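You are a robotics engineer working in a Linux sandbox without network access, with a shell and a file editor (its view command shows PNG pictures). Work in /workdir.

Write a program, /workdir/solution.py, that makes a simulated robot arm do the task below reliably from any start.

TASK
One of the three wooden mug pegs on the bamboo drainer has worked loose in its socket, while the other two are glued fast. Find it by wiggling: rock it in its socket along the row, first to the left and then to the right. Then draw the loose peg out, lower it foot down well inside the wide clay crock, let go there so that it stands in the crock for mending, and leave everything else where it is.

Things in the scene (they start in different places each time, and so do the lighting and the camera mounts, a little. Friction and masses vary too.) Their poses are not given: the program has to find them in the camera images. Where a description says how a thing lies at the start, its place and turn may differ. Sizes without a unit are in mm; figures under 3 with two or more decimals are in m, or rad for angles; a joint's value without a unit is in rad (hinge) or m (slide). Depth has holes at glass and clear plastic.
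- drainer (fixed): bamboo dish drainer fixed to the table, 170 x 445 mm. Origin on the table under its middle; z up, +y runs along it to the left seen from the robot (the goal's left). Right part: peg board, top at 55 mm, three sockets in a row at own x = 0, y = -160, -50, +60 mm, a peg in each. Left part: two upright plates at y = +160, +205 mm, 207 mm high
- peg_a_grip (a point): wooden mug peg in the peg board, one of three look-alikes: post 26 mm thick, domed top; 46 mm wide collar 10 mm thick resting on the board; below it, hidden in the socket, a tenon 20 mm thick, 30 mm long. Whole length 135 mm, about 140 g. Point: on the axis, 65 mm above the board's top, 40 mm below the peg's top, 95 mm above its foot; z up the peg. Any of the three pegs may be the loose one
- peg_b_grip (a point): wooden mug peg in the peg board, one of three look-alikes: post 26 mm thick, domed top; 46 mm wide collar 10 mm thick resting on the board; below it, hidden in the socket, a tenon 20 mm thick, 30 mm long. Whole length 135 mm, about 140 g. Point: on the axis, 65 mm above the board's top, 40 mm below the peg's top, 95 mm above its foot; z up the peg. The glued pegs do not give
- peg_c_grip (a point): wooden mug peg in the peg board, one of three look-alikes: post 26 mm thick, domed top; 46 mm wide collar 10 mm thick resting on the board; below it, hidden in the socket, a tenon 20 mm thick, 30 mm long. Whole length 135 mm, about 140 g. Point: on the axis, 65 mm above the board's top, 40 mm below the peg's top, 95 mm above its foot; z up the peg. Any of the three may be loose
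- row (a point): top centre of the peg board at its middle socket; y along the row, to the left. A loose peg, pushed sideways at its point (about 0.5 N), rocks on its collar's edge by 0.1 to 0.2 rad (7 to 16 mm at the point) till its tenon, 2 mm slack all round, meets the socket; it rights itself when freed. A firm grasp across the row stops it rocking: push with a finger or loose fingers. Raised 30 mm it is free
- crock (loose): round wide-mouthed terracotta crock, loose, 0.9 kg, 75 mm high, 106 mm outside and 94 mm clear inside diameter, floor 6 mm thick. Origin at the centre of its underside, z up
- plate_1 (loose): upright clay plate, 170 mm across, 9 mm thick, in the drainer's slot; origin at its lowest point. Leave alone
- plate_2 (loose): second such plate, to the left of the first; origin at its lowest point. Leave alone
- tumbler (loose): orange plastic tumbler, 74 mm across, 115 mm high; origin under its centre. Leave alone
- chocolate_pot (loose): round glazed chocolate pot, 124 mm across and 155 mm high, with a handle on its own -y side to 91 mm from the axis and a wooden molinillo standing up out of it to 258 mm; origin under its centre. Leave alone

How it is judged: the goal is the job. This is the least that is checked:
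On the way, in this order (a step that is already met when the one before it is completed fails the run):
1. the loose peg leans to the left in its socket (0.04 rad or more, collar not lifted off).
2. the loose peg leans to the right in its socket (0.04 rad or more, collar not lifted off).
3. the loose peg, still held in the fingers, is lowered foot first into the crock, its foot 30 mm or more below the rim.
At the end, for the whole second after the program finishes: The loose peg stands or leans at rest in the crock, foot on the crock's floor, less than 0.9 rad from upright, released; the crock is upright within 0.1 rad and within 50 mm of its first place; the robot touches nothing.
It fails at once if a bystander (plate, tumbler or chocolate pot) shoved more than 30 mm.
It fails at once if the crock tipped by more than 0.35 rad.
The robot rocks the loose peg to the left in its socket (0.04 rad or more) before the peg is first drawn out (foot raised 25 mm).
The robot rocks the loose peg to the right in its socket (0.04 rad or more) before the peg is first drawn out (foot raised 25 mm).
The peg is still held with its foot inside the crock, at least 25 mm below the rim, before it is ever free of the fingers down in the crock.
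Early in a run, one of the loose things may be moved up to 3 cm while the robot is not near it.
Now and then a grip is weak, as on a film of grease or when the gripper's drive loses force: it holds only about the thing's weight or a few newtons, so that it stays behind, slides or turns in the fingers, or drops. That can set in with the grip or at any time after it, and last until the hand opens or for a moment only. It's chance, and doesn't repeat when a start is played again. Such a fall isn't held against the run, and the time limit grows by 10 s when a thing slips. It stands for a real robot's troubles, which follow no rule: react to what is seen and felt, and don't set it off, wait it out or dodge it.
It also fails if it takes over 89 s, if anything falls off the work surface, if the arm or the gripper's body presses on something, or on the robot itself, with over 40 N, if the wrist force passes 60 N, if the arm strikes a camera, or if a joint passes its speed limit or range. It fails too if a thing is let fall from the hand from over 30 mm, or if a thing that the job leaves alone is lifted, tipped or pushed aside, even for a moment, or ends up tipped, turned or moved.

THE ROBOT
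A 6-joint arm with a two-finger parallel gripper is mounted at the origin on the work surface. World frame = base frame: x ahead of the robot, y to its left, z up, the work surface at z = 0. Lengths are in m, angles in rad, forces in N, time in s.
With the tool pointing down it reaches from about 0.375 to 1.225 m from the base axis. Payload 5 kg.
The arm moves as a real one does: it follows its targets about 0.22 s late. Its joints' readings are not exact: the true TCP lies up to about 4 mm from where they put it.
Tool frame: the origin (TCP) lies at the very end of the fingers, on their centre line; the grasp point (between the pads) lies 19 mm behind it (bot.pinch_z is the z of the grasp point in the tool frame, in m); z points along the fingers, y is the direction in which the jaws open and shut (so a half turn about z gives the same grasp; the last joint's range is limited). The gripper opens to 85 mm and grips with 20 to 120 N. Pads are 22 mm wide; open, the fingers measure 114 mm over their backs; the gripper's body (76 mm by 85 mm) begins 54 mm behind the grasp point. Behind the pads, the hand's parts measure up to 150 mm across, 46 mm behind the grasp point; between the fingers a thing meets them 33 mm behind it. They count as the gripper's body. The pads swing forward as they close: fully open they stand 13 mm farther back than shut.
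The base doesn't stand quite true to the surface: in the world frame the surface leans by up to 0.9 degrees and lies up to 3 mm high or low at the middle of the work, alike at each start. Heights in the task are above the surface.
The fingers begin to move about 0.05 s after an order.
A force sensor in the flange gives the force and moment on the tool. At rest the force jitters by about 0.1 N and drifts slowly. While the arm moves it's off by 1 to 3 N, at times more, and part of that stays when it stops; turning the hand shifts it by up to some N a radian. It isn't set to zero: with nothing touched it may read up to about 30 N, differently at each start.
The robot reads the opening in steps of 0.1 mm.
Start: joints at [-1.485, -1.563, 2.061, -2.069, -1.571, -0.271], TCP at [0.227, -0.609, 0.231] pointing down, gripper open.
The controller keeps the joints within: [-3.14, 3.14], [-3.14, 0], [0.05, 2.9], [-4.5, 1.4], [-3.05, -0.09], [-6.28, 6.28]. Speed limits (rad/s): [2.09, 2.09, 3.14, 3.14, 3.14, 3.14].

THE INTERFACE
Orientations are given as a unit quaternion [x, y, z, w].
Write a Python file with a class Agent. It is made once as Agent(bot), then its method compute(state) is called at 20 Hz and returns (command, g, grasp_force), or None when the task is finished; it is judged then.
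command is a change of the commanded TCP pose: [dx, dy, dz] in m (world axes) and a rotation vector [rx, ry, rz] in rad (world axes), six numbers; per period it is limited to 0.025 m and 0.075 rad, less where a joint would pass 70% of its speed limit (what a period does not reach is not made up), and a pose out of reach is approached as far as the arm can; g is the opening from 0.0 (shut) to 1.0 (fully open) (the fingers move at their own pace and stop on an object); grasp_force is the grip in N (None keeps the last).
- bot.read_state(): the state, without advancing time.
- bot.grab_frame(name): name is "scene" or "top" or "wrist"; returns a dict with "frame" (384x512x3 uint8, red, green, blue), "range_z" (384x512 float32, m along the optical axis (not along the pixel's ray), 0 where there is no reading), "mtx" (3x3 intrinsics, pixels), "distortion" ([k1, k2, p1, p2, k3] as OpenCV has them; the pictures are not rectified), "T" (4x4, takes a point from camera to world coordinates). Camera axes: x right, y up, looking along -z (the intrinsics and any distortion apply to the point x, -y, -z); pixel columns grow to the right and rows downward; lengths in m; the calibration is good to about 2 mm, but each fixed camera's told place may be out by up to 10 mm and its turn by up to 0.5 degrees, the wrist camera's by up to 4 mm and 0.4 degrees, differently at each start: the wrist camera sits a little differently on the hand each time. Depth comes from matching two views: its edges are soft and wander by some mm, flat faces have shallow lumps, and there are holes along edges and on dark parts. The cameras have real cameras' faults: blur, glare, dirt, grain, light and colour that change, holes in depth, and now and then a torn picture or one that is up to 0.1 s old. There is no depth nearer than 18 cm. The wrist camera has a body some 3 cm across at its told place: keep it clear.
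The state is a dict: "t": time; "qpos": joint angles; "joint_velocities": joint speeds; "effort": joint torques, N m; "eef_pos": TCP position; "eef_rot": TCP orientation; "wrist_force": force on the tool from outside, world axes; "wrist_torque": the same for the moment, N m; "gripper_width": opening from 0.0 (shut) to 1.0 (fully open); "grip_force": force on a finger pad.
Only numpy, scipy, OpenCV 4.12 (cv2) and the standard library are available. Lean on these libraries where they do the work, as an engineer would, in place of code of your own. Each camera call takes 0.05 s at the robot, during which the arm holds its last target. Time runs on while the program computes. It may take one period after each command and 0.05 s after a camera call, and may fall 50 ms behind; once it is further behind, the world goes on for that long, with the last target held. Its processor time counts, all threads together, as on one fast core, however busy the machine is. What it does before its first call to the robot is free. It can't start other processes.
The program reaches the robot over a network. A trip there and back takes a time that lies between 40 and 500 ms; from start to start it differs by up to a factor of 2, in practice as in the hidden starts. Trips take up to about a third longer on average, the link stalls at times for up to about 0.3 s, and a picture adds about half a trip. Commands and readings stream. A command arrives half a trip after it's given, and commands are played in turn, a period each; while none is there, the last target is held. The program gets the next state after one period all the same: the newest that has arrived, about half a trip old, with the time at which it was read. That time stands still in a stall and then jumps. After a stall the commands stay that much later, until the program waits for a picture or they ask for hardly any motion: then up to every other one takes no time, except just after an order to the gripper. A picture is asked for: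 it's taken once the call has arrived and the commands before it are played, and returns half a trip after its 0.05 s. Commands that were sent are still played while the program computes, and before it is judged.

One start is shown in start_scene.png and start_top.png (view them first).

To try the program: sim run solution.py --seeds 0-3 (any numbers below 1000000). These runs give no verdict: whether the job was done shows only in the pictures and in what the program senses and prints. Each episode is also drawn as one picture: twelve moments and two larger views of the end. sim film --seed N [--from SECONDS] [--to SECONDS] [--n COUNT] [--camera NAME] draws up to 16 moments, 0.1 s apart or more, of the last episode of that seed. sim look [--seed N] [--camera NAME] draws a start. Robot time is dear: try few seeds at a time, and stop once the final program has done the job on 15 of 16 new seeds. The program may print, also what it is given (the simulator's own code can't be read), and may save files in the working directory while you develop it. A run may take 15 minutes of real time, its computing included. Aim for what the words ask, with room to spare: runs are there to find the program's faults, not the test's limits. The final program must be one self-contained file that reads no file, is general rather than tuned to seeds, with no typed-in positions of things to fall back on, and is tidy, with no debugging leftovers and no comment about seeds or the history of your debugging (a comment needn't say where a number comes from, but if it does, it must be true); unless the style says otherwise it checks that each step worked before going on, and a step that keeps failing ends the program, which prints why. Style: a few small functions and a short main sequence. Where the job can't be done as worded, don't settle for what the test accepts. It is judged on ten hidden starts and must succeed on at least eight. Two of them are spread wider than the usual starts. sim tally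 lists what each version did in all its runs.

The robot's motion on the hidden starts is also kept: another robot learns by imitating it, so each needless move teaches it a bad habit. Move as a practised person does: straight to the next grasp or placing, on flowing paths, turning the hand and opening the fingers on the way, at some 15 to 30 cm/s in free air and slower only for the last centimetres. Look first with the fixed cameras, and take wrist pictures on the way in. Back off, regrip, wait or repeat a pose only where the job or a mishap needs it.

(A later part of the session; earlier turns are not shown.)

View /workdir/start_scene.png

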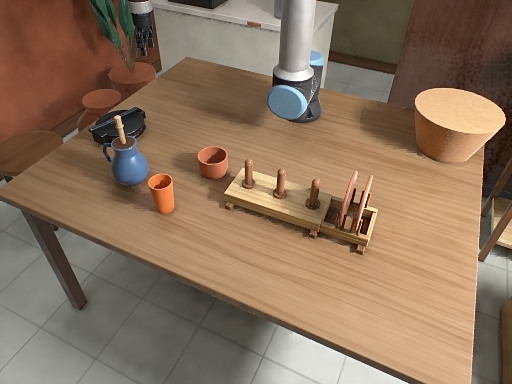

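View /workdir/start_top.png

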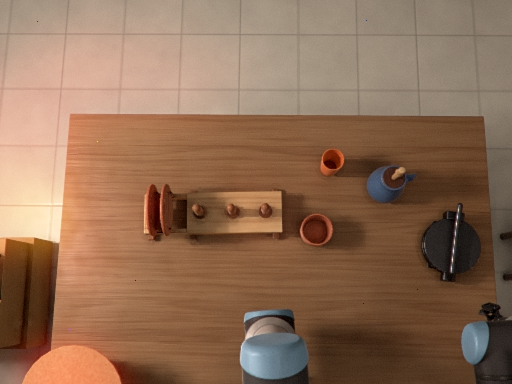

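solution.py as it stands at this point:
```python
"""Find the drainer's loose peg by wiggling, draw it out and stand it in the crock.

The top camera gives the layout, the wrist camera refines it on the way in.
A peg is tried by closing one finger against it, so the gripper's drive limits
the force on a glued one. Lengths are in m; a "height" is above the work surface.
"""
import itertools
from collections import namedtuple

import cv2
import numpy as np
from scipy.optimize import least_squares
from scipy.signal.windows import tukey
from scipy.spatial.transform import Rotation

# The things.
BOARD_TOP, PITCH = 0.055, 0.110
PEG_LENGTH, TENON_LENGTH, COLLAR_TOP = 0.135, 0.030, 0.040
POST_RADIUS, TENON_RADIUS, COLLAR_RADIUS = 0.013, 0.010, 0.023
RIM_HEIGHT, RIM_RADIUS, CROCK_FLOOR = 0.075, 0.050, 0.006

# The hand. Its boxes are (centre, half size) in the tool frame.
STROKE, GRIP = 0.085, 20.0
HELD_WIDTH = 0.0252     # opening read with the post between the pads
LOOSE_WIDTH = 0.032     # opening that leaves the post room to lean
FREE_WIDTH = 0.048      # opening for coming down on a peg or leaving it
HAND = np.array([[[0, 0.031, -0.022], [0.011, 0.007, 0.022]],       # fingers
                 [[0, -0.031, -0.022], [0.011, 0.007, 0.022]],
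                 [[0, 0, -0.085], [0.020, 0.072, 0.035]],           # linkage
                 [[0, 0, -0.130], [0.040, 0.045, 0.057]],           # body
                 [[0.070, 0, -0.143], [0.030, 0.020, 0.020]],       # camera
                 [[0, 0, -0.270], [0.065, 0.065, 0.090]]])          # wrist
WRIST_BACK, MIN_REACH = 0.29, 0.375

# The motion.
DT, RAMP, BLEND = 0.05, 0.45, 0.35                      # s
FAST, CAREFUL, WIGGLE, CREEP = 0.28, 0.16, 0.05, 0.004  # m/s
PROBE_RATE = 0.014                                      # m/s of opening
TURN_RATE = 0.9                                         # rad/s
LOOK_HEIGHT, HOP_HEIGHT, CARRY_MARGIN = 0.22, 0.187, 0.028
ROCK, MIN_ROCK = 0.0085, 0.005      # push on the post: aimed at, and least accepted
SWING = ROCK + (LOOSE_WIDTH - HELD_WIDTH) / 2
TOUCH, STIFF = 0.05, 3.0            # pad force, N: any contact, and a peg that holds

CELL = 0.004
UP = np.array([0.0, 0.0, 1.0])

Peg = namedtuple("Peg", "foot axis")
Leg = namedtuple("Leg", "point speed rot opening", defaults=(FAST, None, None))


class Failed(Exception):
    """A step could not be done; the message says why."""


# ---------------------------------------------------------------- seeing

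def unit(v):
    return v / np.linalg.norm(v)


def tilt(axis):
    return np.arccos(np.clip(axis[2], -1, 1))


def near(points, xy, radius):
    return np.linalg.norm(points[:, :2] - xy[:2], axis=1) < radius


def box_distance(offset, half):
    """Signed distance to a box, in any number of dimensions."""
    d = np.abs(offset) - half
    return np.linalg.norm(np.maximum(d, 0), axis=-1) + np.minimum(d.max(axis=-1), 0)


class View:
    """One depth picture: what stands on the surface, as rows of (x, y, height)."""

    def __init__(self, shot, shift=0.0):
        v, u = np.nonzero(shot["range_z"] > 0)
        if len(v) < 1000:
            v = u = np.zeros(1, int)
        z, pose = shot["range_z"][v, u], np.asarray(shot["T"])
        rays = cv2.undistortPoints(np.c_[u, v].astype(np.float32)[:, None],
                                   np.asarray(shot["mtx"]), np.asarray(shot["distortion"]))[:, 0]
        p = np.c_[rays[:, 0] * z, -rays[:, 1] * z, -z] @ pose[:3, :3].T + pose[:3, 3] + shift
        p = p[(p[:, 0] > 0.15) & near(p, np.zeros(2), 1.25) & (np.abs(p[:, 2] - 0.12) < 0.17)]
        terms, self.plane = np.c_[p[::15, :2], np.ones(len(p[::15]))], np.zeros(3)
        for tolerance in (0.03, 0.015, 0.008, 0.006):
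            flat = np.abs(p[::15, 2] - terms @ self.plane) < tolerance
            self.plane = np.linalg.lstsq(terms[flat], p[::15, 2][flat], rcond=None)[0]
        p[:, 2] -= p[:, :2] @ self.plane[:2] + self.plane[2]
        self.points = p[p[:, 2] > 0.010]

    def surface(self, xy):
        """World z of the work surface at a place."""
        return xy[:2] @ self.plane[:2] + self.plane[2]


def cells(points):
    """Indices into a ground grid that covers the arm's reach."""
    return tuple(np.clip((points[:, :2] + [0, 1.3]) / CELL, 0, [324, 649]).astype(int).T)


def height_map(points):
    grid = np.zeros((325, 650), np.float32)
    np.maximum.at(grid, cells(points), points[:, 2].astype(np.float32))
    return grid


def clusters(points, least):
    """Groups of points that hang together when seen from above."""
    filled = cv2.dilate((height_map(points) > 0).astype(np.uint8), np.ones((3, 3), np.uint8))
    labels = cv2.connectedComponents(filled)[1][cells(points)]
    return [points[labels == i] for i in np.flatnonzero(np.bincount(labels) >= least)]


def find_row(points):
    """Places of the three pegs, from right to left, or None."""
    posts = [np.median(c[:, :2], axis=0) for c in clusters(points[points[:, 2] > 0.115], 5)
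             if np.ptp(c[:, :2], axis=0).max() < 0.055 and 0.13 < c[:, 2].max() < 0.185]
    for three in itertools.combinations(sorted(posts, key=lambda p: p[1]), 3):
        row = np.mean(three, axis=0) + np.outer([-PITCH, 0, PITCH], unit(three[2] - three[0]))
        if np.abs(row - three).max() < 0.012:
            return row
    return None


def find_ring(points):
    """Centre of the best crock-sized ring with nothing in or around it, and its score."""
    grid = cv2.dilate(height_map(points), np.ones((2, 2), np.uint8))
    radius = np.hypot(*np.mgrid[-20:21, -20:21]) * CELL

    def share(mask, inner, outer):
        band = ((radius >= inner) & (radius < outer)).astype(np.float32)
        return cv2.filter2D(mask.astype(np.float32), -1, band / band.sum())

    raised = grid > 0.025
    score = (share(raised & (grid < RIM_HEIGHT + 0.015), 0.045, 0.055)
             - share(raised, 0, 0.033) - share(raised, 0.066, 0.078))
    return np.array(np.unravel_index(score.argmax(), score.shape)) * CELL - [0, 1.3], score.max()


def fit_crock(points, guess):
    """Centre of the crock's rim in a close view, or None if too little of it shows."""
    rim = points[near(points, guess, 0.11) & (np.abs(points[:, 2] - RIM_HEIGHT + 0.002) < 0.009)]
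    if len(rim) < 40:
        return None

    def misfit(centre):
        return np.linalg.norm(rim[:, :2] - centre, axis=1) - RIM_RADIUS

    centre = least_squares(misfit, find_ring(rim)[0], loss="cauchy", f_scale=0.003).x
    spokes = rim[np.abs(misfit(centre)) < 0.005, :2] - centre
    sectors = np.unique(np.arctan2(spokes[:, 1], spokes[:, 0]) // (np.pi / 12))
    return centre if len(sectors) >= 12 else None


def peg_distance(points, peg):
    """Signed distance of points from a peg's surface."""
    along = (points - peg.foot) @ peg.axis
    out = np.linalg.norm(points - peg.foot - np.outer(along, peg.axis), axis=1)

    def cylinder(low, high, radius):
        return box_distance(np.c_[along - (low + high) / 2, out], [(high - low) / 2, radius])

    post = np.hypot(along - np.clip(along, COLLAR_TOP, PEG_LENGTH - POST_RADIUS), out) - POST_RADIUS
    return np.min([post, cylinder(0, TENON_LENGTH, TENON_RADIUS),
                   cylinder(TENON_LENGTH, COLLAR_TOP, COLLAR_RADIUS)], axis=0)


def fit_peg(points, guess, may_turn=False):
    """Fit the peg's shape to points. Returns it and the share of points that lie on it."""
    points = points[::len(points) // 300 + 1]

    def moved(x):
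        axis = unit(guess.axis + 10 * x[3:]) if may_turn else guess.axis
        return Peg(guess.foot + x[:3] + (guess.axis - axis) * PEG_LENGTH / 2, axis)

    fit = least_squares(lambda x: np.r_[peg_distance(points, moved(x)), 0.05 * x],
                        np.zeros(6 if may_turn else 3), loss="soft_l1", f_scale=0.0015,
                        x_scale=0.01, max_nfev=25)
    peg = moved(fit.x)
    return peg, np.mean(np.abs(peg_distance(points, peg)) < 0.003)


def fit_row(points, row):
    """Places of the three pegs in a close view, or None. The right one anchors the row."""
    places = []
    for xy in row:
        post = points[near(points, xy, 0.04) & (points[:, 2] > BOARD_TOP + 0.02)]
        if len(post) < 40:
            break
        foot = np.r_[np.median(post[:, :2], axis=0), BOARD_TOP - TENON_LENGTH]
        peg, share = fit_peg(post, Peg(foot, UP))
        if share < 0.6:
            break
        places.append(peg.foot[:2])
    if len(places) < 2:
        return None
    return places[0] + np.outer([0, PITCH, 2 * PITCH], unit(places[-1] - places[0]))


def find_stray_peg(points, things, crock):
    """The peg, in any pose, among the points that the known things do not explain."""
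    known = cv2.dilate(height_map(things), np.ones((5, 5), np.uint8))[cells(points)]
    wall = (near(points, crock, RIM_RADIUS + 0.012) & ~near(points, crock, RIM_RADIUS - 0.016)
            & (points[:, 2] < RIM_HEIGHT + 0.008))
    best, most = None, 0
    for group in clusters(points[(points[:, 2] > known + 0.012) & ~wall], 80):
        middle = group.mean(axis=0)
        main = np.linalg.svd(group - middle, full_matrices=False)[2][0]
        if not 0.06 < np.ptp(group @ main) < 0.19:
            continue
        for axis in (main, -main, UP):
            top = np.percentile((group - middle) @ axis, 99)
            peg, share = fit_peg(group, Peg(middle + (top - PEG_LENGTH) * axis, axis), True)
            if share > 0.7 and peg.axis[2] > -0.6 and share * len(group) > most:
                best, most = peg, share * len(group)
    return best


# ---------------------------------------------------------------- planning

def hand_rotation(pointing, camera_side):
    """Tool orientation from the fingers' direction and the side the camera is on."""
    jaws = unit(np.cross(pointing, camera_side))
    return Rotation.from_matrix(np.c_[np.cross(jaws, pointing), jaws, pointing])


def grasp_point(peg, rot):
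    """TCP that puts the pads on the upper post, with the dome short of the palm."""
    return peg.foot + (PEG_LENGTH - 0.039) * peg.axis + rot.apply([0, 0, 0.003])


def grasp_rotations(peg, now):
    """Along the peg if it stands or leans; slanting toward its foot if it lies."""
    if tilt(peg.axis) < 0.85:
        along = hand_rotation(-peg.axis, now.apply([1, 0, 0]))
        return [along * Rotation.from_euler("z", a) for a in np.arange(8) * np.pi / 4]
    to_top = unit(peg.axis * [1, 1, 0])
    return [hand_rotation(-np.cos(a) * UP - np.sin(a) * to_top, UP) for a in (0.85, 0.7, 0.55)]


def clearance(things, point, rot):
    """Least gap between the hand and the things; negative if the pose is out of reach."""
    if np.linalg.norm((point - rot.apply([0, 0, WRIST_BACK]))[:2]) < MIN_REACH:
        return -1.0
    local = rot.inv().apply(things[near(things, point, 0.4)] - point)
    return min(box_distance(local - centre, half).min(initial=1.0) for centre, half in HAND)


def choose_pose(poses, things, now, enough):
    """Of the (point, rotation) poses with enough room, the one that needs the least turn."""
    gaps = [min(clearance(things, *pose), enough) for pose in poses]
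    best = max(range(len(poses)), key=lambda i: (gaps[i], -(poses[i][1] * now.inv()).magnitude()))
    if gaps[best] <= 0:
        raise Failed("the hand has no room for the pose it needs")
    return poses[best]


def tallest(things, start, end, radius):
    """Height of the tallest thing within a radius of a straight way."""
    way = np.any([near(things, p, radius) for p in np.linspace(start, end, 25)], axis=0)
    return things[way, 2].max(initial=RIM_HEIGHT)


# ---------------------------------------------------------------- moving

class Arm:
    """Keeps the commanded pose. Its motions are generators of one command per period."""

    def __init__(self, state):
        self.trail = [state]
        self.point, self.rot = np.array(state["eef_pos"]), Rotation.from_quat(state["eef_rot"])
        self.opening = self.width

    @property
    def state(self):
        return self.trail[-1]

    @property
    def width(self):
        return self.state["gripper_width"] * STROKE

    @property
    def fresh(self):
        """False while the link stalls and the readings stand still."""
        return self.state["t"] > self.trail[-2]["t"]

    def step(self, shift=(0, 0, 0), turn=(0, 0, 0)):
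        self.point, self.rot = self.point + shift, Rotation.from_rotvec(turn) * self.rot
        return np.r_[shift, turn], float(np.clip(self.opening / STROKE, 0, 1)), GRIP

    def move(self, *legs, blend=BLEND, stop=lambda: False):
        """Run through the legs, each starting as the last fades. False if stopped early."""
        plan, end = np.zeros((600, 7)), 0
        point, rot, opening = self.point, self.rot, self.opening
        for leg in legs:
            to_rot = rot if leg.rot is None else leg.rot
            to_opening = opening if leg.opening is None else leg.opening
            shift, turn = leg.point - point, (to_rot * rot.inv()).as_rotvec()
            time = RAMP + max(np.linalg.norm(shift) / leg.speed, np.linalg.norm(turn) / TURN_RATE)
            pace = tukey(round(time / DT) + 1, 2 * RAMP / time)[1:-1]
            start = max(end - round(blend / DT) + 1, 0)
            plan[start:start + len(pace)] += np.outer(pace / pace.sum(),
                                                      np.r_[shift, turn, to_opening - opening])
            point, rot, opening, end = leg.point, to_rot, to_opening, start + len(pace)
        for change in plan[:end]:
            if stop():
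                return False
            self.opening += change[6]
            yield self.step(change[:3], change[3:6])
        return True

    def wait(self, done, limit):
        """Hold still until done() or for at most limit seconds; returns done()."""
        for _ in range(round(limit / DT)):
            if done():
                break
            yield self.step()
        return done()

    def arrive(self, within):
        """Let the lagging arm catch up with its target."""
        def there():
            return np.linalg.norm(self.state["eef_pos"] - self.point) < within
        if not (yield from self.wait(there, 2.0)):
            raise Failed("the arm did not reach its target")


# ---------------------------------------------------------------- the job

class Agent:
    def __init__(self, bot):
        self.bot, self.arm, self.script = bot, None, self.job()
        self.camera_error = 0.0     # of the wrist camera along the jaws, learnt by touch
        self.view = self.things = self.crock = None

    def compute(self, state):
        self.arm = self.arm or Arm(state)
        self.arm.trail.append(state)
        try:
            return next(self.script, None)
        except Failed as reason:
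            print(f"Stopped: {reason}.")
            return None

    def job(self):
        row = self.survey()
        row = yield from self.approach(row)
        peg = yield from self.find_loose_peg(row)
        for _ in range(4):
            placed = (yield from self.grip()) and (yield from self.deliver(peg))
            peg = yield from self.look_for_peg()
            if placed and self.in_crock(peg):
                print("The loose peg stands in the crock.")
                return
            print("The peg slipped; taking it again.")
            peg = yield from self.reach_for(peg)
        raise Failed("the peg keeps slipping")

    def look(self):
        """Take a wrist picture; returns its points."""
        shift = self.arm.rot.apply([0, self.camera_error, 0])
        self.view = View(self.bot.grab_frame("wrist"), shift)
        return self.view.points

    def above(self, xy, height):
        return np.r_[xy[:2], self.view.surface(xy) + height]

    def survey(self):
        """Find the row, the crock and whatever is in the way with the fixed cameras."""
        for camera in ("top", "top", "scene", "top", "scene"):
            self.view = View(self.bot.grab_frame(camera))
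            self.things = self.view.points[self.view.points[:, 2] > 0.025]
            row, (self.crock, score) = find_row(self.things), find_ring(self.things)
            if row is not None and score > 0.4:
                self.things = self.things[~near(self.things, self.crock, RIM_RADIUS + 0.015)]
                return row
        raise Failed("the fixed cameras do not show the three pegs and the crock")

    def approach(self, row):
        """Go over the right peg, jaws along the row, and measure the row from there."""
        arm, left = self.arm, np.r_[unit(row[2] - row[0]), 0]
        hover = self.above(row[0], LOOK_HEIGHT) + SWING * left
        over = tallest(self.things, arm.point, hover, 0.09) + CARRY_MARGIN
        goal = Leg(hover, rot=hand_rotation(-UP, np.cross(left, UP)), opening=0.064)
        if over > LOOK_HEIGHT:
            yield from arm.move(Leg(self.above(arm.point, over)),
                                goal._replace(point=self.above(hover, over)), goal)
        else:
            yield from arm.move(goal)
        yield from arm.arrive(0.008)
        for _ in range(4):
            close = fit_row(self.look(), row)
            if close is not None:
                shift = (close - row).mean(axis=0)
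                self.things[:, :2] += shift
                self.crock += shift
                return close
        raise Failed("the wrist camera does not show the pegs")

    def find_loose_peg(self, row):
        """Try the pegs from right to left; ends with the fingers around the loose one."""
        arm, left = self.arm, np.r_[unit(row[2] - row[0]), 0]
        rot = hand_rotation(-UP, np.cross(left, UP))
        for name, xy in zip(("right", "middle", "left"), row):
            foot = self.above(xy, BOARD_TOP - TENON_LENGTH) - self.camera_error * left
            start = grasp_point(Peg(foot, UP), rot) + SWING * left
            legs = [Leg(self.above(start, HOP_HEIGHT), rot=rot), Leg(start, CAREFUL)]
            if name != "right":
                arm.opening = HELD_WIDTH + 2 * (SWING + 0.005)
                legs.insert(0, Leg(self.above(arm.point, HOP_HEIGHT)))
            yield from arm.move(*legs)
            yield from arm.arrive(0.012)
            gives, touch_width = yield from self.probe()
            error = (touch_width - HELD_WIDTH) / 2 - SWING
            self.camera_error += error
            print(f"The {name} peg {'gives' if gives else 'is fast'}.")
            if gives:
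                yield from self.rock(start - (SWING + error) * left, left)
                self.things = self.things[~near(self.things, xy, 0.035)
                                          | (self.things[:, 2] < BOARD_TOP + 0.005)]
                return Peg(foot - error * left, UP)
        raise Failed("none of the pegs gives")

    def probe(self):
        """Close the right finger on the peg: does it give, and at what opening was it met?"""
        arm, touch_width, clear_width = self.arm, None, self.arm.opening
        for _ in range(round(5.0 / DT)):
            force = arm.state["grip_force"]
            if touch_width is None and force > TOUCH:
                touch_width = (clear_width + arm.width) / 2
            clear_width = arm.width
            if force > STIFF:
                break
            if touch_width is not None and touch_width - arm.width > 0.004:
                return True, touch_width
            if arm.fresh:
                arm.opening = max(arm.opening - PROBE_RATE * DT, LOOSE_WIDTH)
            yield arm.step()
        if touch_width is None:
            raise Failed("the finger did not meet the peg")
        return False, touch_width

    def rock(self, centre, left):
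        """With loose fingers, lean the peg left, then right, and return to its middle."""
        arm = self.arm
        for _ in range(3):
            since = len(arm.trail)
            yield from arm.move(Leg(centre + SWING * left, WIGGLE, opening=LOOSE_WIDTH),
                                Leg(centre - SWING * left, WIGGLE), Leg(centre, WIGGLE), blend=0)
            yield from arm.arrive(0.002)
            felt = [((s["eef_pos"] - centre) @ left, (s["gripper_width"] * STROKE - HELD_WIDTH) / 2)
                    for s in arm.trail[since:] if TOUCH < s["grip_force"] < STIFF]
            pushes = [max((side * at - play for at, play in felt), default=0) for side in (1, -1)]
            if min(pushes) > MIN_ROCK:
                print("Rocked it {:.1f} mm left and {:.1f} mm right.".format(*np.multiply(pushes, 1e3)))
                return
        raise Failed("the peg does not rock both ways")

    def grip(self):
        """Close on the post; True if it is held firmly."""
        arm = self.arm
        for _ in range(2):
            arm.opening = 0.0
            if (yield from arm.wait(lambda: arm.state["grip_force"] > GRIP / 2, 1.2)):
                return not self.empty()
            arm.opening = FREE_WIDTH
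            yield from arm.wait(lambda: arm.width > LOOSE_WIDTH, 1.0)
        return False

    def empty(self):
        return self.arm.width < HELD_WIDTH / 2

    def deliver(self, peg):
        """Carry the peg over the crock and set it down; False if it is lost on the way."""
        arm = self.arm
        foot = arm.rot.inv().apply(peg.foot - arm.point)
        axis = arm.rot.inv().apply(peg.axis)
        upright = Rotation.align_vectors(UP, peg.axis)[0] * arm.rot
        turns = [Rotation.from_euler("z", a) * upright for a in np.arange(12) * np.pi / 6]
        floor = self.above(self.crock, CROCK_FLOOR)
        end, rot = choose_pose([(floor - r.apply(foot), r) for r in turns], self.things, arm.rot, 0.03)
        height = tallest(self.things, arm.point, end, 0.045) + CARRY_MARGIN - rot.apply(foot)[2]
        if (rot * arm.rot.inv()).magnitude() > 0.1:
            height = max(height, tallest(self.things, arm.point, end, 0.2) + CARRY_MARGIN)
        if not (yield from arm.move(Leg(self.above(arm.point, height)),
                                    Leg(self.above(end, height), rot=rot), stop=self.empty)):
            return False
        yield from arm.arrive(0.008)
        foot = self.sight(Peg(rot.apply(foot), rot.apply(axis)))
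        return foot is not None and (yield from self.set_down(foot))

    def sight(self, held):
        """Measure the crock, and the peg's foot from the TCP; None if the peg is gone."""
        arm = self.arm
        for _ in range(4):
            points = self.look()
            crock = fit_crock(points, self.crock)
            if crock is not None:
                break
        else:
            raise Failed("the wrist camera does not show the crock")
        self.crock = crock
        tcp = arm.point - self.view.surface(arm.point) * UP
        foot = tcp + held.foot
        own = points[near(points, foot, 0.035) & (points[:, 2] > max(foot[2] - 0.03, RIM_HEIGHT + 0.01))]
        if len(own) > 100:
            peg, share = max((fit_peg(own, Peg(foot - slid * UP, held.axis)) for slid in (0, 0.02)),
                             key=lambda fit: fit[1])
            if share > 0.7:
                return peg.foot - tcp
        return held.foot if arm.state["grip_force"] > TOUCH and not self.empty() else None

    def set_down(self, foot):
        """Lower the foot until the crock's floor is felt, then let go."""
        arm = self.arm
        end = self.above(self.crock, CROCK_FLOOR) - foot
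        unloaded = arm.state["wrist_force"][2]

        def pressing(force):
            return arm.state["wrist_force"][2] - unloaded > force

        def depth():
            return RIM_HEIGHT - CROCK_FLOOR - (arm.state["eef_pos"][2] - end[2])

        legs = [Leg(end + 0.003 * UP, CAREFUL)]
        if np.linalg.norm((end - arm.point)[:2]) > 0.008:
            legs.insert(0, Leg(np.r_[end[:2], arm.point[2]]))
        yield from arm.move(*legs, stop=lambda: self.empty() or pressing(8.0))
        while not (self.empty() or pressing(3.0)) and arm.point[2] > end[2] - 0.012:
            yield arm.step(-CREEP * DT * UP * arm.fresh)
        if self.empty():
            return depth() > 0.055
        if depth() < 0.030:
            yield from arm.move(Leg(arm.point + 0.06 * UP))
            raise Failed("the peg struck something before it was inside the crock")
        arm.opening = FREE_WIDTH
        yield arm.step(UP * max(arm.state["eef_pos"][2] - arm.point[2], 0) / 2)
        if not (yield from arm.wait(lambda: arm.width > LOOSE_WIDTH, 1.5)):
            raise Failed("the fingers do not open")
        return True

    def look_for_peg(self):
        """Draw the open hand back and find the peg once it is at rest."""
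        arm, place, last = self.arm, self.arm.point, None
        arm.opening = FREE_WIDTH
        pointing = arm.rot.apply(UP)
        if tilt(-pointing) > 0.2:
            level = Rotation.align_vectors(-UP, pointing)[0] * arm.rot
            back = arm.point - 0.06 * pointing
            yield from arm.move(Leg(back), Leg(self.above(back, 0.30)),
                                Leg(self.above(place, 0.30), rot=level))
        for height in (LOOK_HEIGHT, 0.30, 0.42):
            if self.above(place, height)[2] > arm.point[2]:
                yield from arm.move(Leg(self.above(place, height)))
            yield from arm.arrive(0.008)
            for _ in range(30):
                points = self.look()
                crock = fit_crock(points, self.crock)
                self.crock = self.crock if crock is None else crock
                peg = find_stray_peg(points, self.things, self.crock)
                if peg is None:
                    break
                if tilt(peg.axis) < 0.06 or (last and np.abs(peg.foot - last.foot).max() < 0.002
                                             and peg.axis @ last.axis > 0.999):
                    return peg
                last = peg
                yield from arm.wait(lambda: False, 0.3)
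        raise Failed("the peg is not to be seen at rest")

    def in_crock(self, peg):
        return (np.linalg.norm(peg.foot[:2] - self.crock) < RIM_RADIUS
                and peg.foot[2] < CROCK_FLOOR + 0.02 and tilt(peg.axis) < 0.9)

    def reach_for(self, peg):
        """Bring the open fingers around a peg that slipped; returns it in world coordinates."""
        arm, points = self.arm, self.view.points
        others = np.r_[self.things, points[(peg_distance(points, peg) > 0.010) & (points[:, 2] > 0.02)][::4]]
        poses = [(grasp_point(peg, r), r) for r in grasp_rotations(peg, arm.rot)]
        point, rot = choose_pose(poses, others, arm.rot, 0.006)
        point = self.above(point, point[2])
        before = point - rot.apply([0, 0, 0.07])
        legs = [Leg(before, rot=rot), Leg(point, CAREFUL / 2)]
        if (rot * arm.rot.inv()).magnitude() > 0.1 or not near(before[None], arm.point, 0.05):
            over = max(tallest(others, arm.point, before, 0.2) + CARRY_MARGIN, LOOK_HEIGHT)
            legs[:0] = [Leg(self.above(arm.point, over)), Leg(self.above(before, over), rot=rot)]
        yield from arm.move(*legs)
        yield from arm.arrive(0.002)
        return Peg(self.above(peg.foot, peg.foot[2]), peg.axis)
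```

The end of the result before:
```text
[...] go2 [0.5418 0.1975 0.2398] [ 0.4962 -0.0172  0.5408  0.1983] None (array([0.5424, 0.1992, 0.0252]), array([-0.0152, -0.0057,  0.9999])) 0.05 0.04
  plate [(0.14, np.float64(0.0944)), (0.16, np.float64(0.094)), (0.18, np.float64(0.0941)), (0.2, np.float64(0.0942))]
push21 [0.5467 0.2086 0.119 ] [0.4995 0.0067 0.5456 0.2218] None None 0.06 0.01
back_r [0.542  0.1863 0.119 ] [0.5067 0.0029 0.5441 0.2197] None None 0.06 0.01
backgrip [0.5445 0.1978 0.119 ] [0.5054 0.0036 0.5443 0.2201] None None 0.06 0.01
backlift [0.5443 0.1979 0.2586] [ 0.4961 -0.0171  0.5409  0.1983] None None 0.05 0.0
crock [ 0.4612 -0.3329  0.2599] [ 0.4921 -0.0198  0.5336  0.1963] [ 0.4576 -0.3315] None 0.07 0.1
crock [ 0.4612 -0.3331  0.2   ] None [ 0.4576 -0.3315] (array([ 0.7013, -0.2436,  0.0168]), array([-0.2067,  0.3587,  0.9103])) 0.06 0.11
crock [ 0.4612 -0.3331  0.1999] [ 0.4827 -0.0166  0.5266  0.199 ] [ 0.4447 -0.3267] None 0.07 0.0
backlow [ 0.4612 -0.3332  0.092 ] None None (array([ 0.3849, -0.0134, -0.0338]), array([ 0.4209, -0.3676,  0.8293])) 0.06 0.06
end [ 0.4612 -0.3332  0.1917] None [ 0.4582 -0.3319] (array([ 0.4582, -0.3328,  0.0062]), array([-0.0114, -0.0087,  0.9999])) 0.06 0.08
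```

```bash
cd /workdir; python3 - <<'E'
s=open('solution.py').read()
old=s[s.index("    best, most = None, 0\n"):s.index("# ---------------------------------------------------------------- planning")]
new='''    board = (np.abs(points[:, 2] - BOARD_TOP) < 0.006) & (known > BOARD_TOP - 0.015)
    best, most = None, 0
    for group in clusters(points[(points[:, 2] > known + 0.012) & ~wall], 80):
        middle = group.mean(axis=0)
        main = np.linalg.svd(group - middle, full_matrices=False)[2][0]
        if not 0.06 < np.ptp(group @ main) < 0.19:
            continue
        around = points[near(points, middle, 0.1) & ~board & ~wall]
        for axis in (main, -main, UP):
            top = np.percentile((group - middle) @ axis, 99)
            peg, share = fit_peg(group, Peg(middle + (top - PEG_LENGTH) * axis, axis), True)
            gaps = peg_distance(around, peg)
            apart = np.sum(np.abs(gaps) < 0.003) > 0.65 * np.sum(gaps < 0.012)
            print('DBG', len(group), round(share,2), round(np.sum(np.abs(gaps) < 0.003)/max(1,np.sum(gaps < 0.012)),2), peg)
            if apart and share > 0.6 and peg.foot[2] > -0.005 and share * len(group) > most:
                best, most = peg, share * len(group)
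    return best


'''
s=s.replace(old,new).replace("tallest(self.things, arm.point, end, 0.045)","tallest(self.things, arm.point, end, 0.06)")
open('solution.py','w').write(s)
E
OMP_NUM_THREADS=1 python3 dev/t1.py | grep -B9 -E "^(crock|end)" | cut -c1-170; sed -i '/DBG/d' solution.py
cat > dev/wrap_tail.py <<'E'

import pickle as _pk, os as _os
_Base=Agent
class _Bot:
    def __init__(s,b,f): s.b=b; s.f=f
    def grab_frame(s,n):
        x=s.b.grab_frame(n); _pk.dump(('shot',n,x),s.f); s.f.flush(); return x
class Agent(_Base):
    def __init__(s,bot):
        _os.makedirs('logs',exist_ok=True); i=0
        while True:
            try: s.f=open('logs/r%03d.pkl'%i,'xb'); break
            except FileExistsError: i+=1
        print('log',i); super().__init__(_Bot(bot,s.f)); s.ph=None; s.line=[]
    def phase(s):
        g=s.script; n=[]
        while g is not None and getattr(g,'gi_frame',None): n.append(g.gi_code.co_name); g=g.gi_yieldfrom
        return '/'.join(n[1:])
    def compute(s,st):
        c=super().compute(st); ph=s.phase()
        c=hook(s,st,c,ph)
        _pk.dump(('st',ph,dict(st),s.arm.point,s.arm.opening),s.f); s.f.flush()
        if c is None: print('cam_err %.1f mm'%(s.camera_error*1e3))
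        return c
def hook(s,st,c,ph): return c
E
cat > dev/go.sh <<'E'
#!/bin/bash
cd /workdir; cat solution.py dev/wrap_tail.py $2 > dev/logged.py; sim run dev/logged.py --seeds $1
E
chmod +x dev/go.sh
cat > dev/show.py <<'E'
import pickle,sys,numpy as np,itertools
np.set_printoptions(precision=1,suppress=True,linewidth=200)
def load(i):
    f=open('logs/r%03d.pkl'%int(i),'rb'); out=[]
    try:
        while 1: out.append(pickle.load(f))
    except Exception: return out
if __name__=='__main__':
    L=load(sys.argv[1]); S=[x for x in L if x[0]=='st']; f0=S[0][2]['wrist_force']
    if len(sys.argv)>2:
        for _,ph,s,p,o in S:
            if float(sys.argv[2])<=s['t']<=float(sys.argv[3]): print('%.2f'%s['t'],ph,p*1e3,s['eef_pos']*1e3,s['wrist_force']-f0,'gf %.2f w %.1f/%.1f'%(s['grip_force'],s['gripper_width']*85,o*1e3))
    else:
        for ph,g in itertools.groupby(S,lambda x:x[1]):
            g=list(g); F=np.array([x[2]['wrist_force'] for x in g]); print('%5.2f %-36s n=%3d'%(g[0][2]['t'],ph,len(g)),g[-1][3]*1e3,'dF %.1f gf %.1f w %.1f'%(np.linalg.norm(F-F[0],axis=1).max(),max(x[2]['grip_force'] for x in g),g[-1][2]['gripper_width']*85))
E
dev/go.sh 0-2
```

```text
DBG 1063 1.0 0.99 Peg(foot=array([0.5418, 0.1999, 0.0253]), axis=array([-0.0119, -0.0181,  0.9998]))
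go2 [0.544  0.1977 0.1959] [ 0.496  -0.0174  0.5406  0.198 ] None (array([0.5418, 0.1999, 0.0253]), array([-0.012 , -0.0182,  0.9998])) 0.04 0.05
  plate [(0.14, np.float64(0.0943)), (0.16, np.float64(0.0937)), (0.18, np.float64(0.0936))]
down2 [0.5442 0.1977 0.1192] [0.5037 0.0048 0.5448 0.2209] None None 0.06 0.01
push21 [0.5486 0.2175 0.119 ] [ 0.4961 -0.0173  0.5405  0.1982] None None 0.06 0.01
push2-1 [0.5402 0.1778 0.1191] [0.5054 0.0039 0.5443 0.2204] None None 0.07 0.01
DBG 981 0.82 0.6 Peg(foot=array([ 0.7012, -0.247 ,  0.0312]), axis=array([-0.2305,  0.4504,  0.8626]))
DBG 981 0.84 0.6 Peg(foot=array([ 0.6733, -0.1994,  0.1507]), axis=array([ 0.1785, -0.248 , -0.9522]))
DBG 981 0.84 0.62 Peg(foot=array([ 0.7011, -0.2459,  0.0203]), axis=array([-0.2097,  0.3984,  0.8929]))
crock [ 0.4612 -0.3331  0.2   ] None [ 0.4582 -0.3318] None 0.08 0.07
--
back_r [0.542  0.1863 0.119 ] [0.5067 0.0029 0.5441 0.2197] None None 0.06 0.01
backgrip [0.5445 0.1978 0.119 ] [0.5054 0.0036 0.5443 0.2201] None None 0.06 0.01
backlift [0.5443 0.1979 0.2586] [ 0.4961 -0.0171  0.5409  0.1983] None None 0.06 0.01
DBG 1012 0.55 0.55 Peg(foot=array([ 0.479 , -0.2698,  0.2755]), axis=array([-0.1881, -0.6938, -0.6952]))
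DBG 1012 0.54 0.55 Peg(foot=array([ 0.4426, -0.4031,  0.1349]), axis=array([0.1817, 0.6589, 0.73  ]))
DBG 1012 0.55 0.57 Peg(foot=array([ 0.4889, -0.3355,  0.1197]), axis=array([-0.2771,  0.025 ,  0.9605]))
DBG 1186 0.38 0.35 Peg(foot=array([ 0.7135, -0.109 ,  0.101 ]), axis=array([-0.2748, -0.9615,  0.0009]))
DBG 1186 0.48 0.46 Peg(foot=array([ 0.6593, -0.254 ,  0.0954]), axis=array([0.4136, 0.9085, 0.0599]))
DBG 1186 0.5 0.44 Peg(foot=array([ 0.6512, -0.2596,  0.0962]), axis=array([0.4542, 0.8896, 0.0478]))
crock [ 0.4612 -0.3329  0.2599] [ 0.4921 -0.0198  0.5336  0.1963] [ 0.4576 -0.3315] None 0.08 0.12
DBG 1027 0.54 0.52 Peg(foot=array([ 0.4364, -0.3952,  0.0673]), axis=array([0.2336, 0.5671, 0.7899]))
DBG 1027 0.88 0.9 Peg(foot=array([ 0.4606, -0.3335,  0.1917]), axis=array([-0.0225, -0.02  , -0.9995]))
DBG 1027 0.56 0.57 Peg(foot=array([ 0.4793, -0.3489,  0.0566]), axis=array([-0.1841,  0.1455,  0.9721]))
DBG 951 0.77 0.55 Peg(foot=array([ 0.7022, -0.2472,  0.0316]), axis=array([-0.2416,  0.4442,  0.8628]))
DBG 951 0.84 0.59 Peg(foot=array([ 0.6731, -0.2005,  0.1498]), axis=array([ 0.1855, -0.2396, -0.953 ]))
DBG 951 0.81 0.6 Peg(foot=array([ 0.7013, -0.2436,  0.0168]), axis=array([-0.2067,  0.3587,  0.9103]))
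crock [ 0.4612 -0.3331  0.2   ] None [ 0.4576 -0.3315] (array([ 0.4606, -0.3335,  0.1917]), array([-0.0225, -0.02  , -0.9995])) 0.07 0.14
crock [ 0.4612 -0.3331  0.1999] [ 0.4827 -0.0166  0.5266  0.199 ] [ 0.4447 -0.3267] None 0.08 0.0
--
DBG 204 0.9 0.49 Peg(foot=array([ 0.3849, -0.0134, -0.0338]), axis=array([ 0.4209, -0.3676,  0.8293]))
DBG 204 0.9 0.49 Peg(foot=array([ 0.3893, -0.0174, -0.0244]), axis=array([ 0.424 , -0.3691,  0.827 ]))
backlow [ 0.4612 -0.3332  0.092 ] None None None 0.06 0.08
DBG 1183 0.65 0.66 Peg(foot=array([ 0.4517, -0.333 ,  0.1626]), axis=array([ 0.0877, -0.0105, -0.9961]))
DBG 1183 0.98 0.99 Peg(foot=array([ 0.4582, -0.3328,  0.0062]), axis=array([-0.0114, -0.0087,  0.9999]))
DBG 1183 0.98 0.99 Peg(foot=array([ 0.4582, -0.3328,  0.0062]), axis=array([-0.0113, -0.0088,  0.9999]))
DBG 699 0.97 0.63 Peg(foot=array([ 0.672 , -0.1988,  0.154 ]), axis=array([ 0.1806, -0.2225, -0.9581]))
DBG 699 0.96 0.64 Peg(foot=array([ 0.7005, -0.2374,  0.0109]), axis=array([-0.1976,  0.2906,  0.9362]))
DBG 699 0.96 0.63 Peg(foot=array([ 0.7004, -0.2373,  0.0108]), axis=array([-0.1973,  0.2895,  0.9366]))
end [ 0.4612 -0.3332  0.1917] None [ 0.4582 -0.3319] (array([ 0.4582, -0.3328,  0.0062]), array([-0.0114, -0.0087,  0.9999])) 0.07 0.09
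seed 0: ran (26.01 s, 0.12 s of it while the program computed)
  peaks (forces smoothed over 0.04 s; joint_speed as a share of its limit): {'wrist_N': 35.64, 'joint_speed': 0.3}
  printed:
    log 1
    The right peg is fast.
    The middle peg is fast.
    The left peg gives.
    Rocked it 8.4 mm left and 7.9 mm right.
    The loose peg stands in the crock.
    cam_err -1.7 mm
seed 1: ran (24.26 s, 0.13 s of it while the program computed)
  peaks (forces smoothed over 0.04 s; joint_speed as a share of its limit): {'wrist_N': 22.46, 'joint_speed': 0.27}
  printed:
    log 0
    The right peg is fast.
    The middle peg is fast.
    The left peg gives.
    Rocked it 8.3 mm left and 7.9 mm right.
    The loose peg stands in the crock.
    cam_err 1.8 mm
seed 2: ran (21.98 s, 0.06 s of it while the program computed)
  peaks (forces smoothed over 0.04 s; joint_speed as a share of its limit): {'wrist_N': 21.67, 'joint_speed': 0.27}
  printed:
    log 2
    The right peg is fast.
    The middle peg gives.
    Rocked it 8.3 mm left and 7.5 mm right.
    The loose peg stands in the crock.
    cam_err -1.1 mm
seed 0 drawn, picture: /workdir/pics/film_18_0.png
seed 1 drawn, picture: /workdir/pics/film_18_1.png
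seed 2 drawn, picture: /workdir/pics/film_18_2.png
3 run
```

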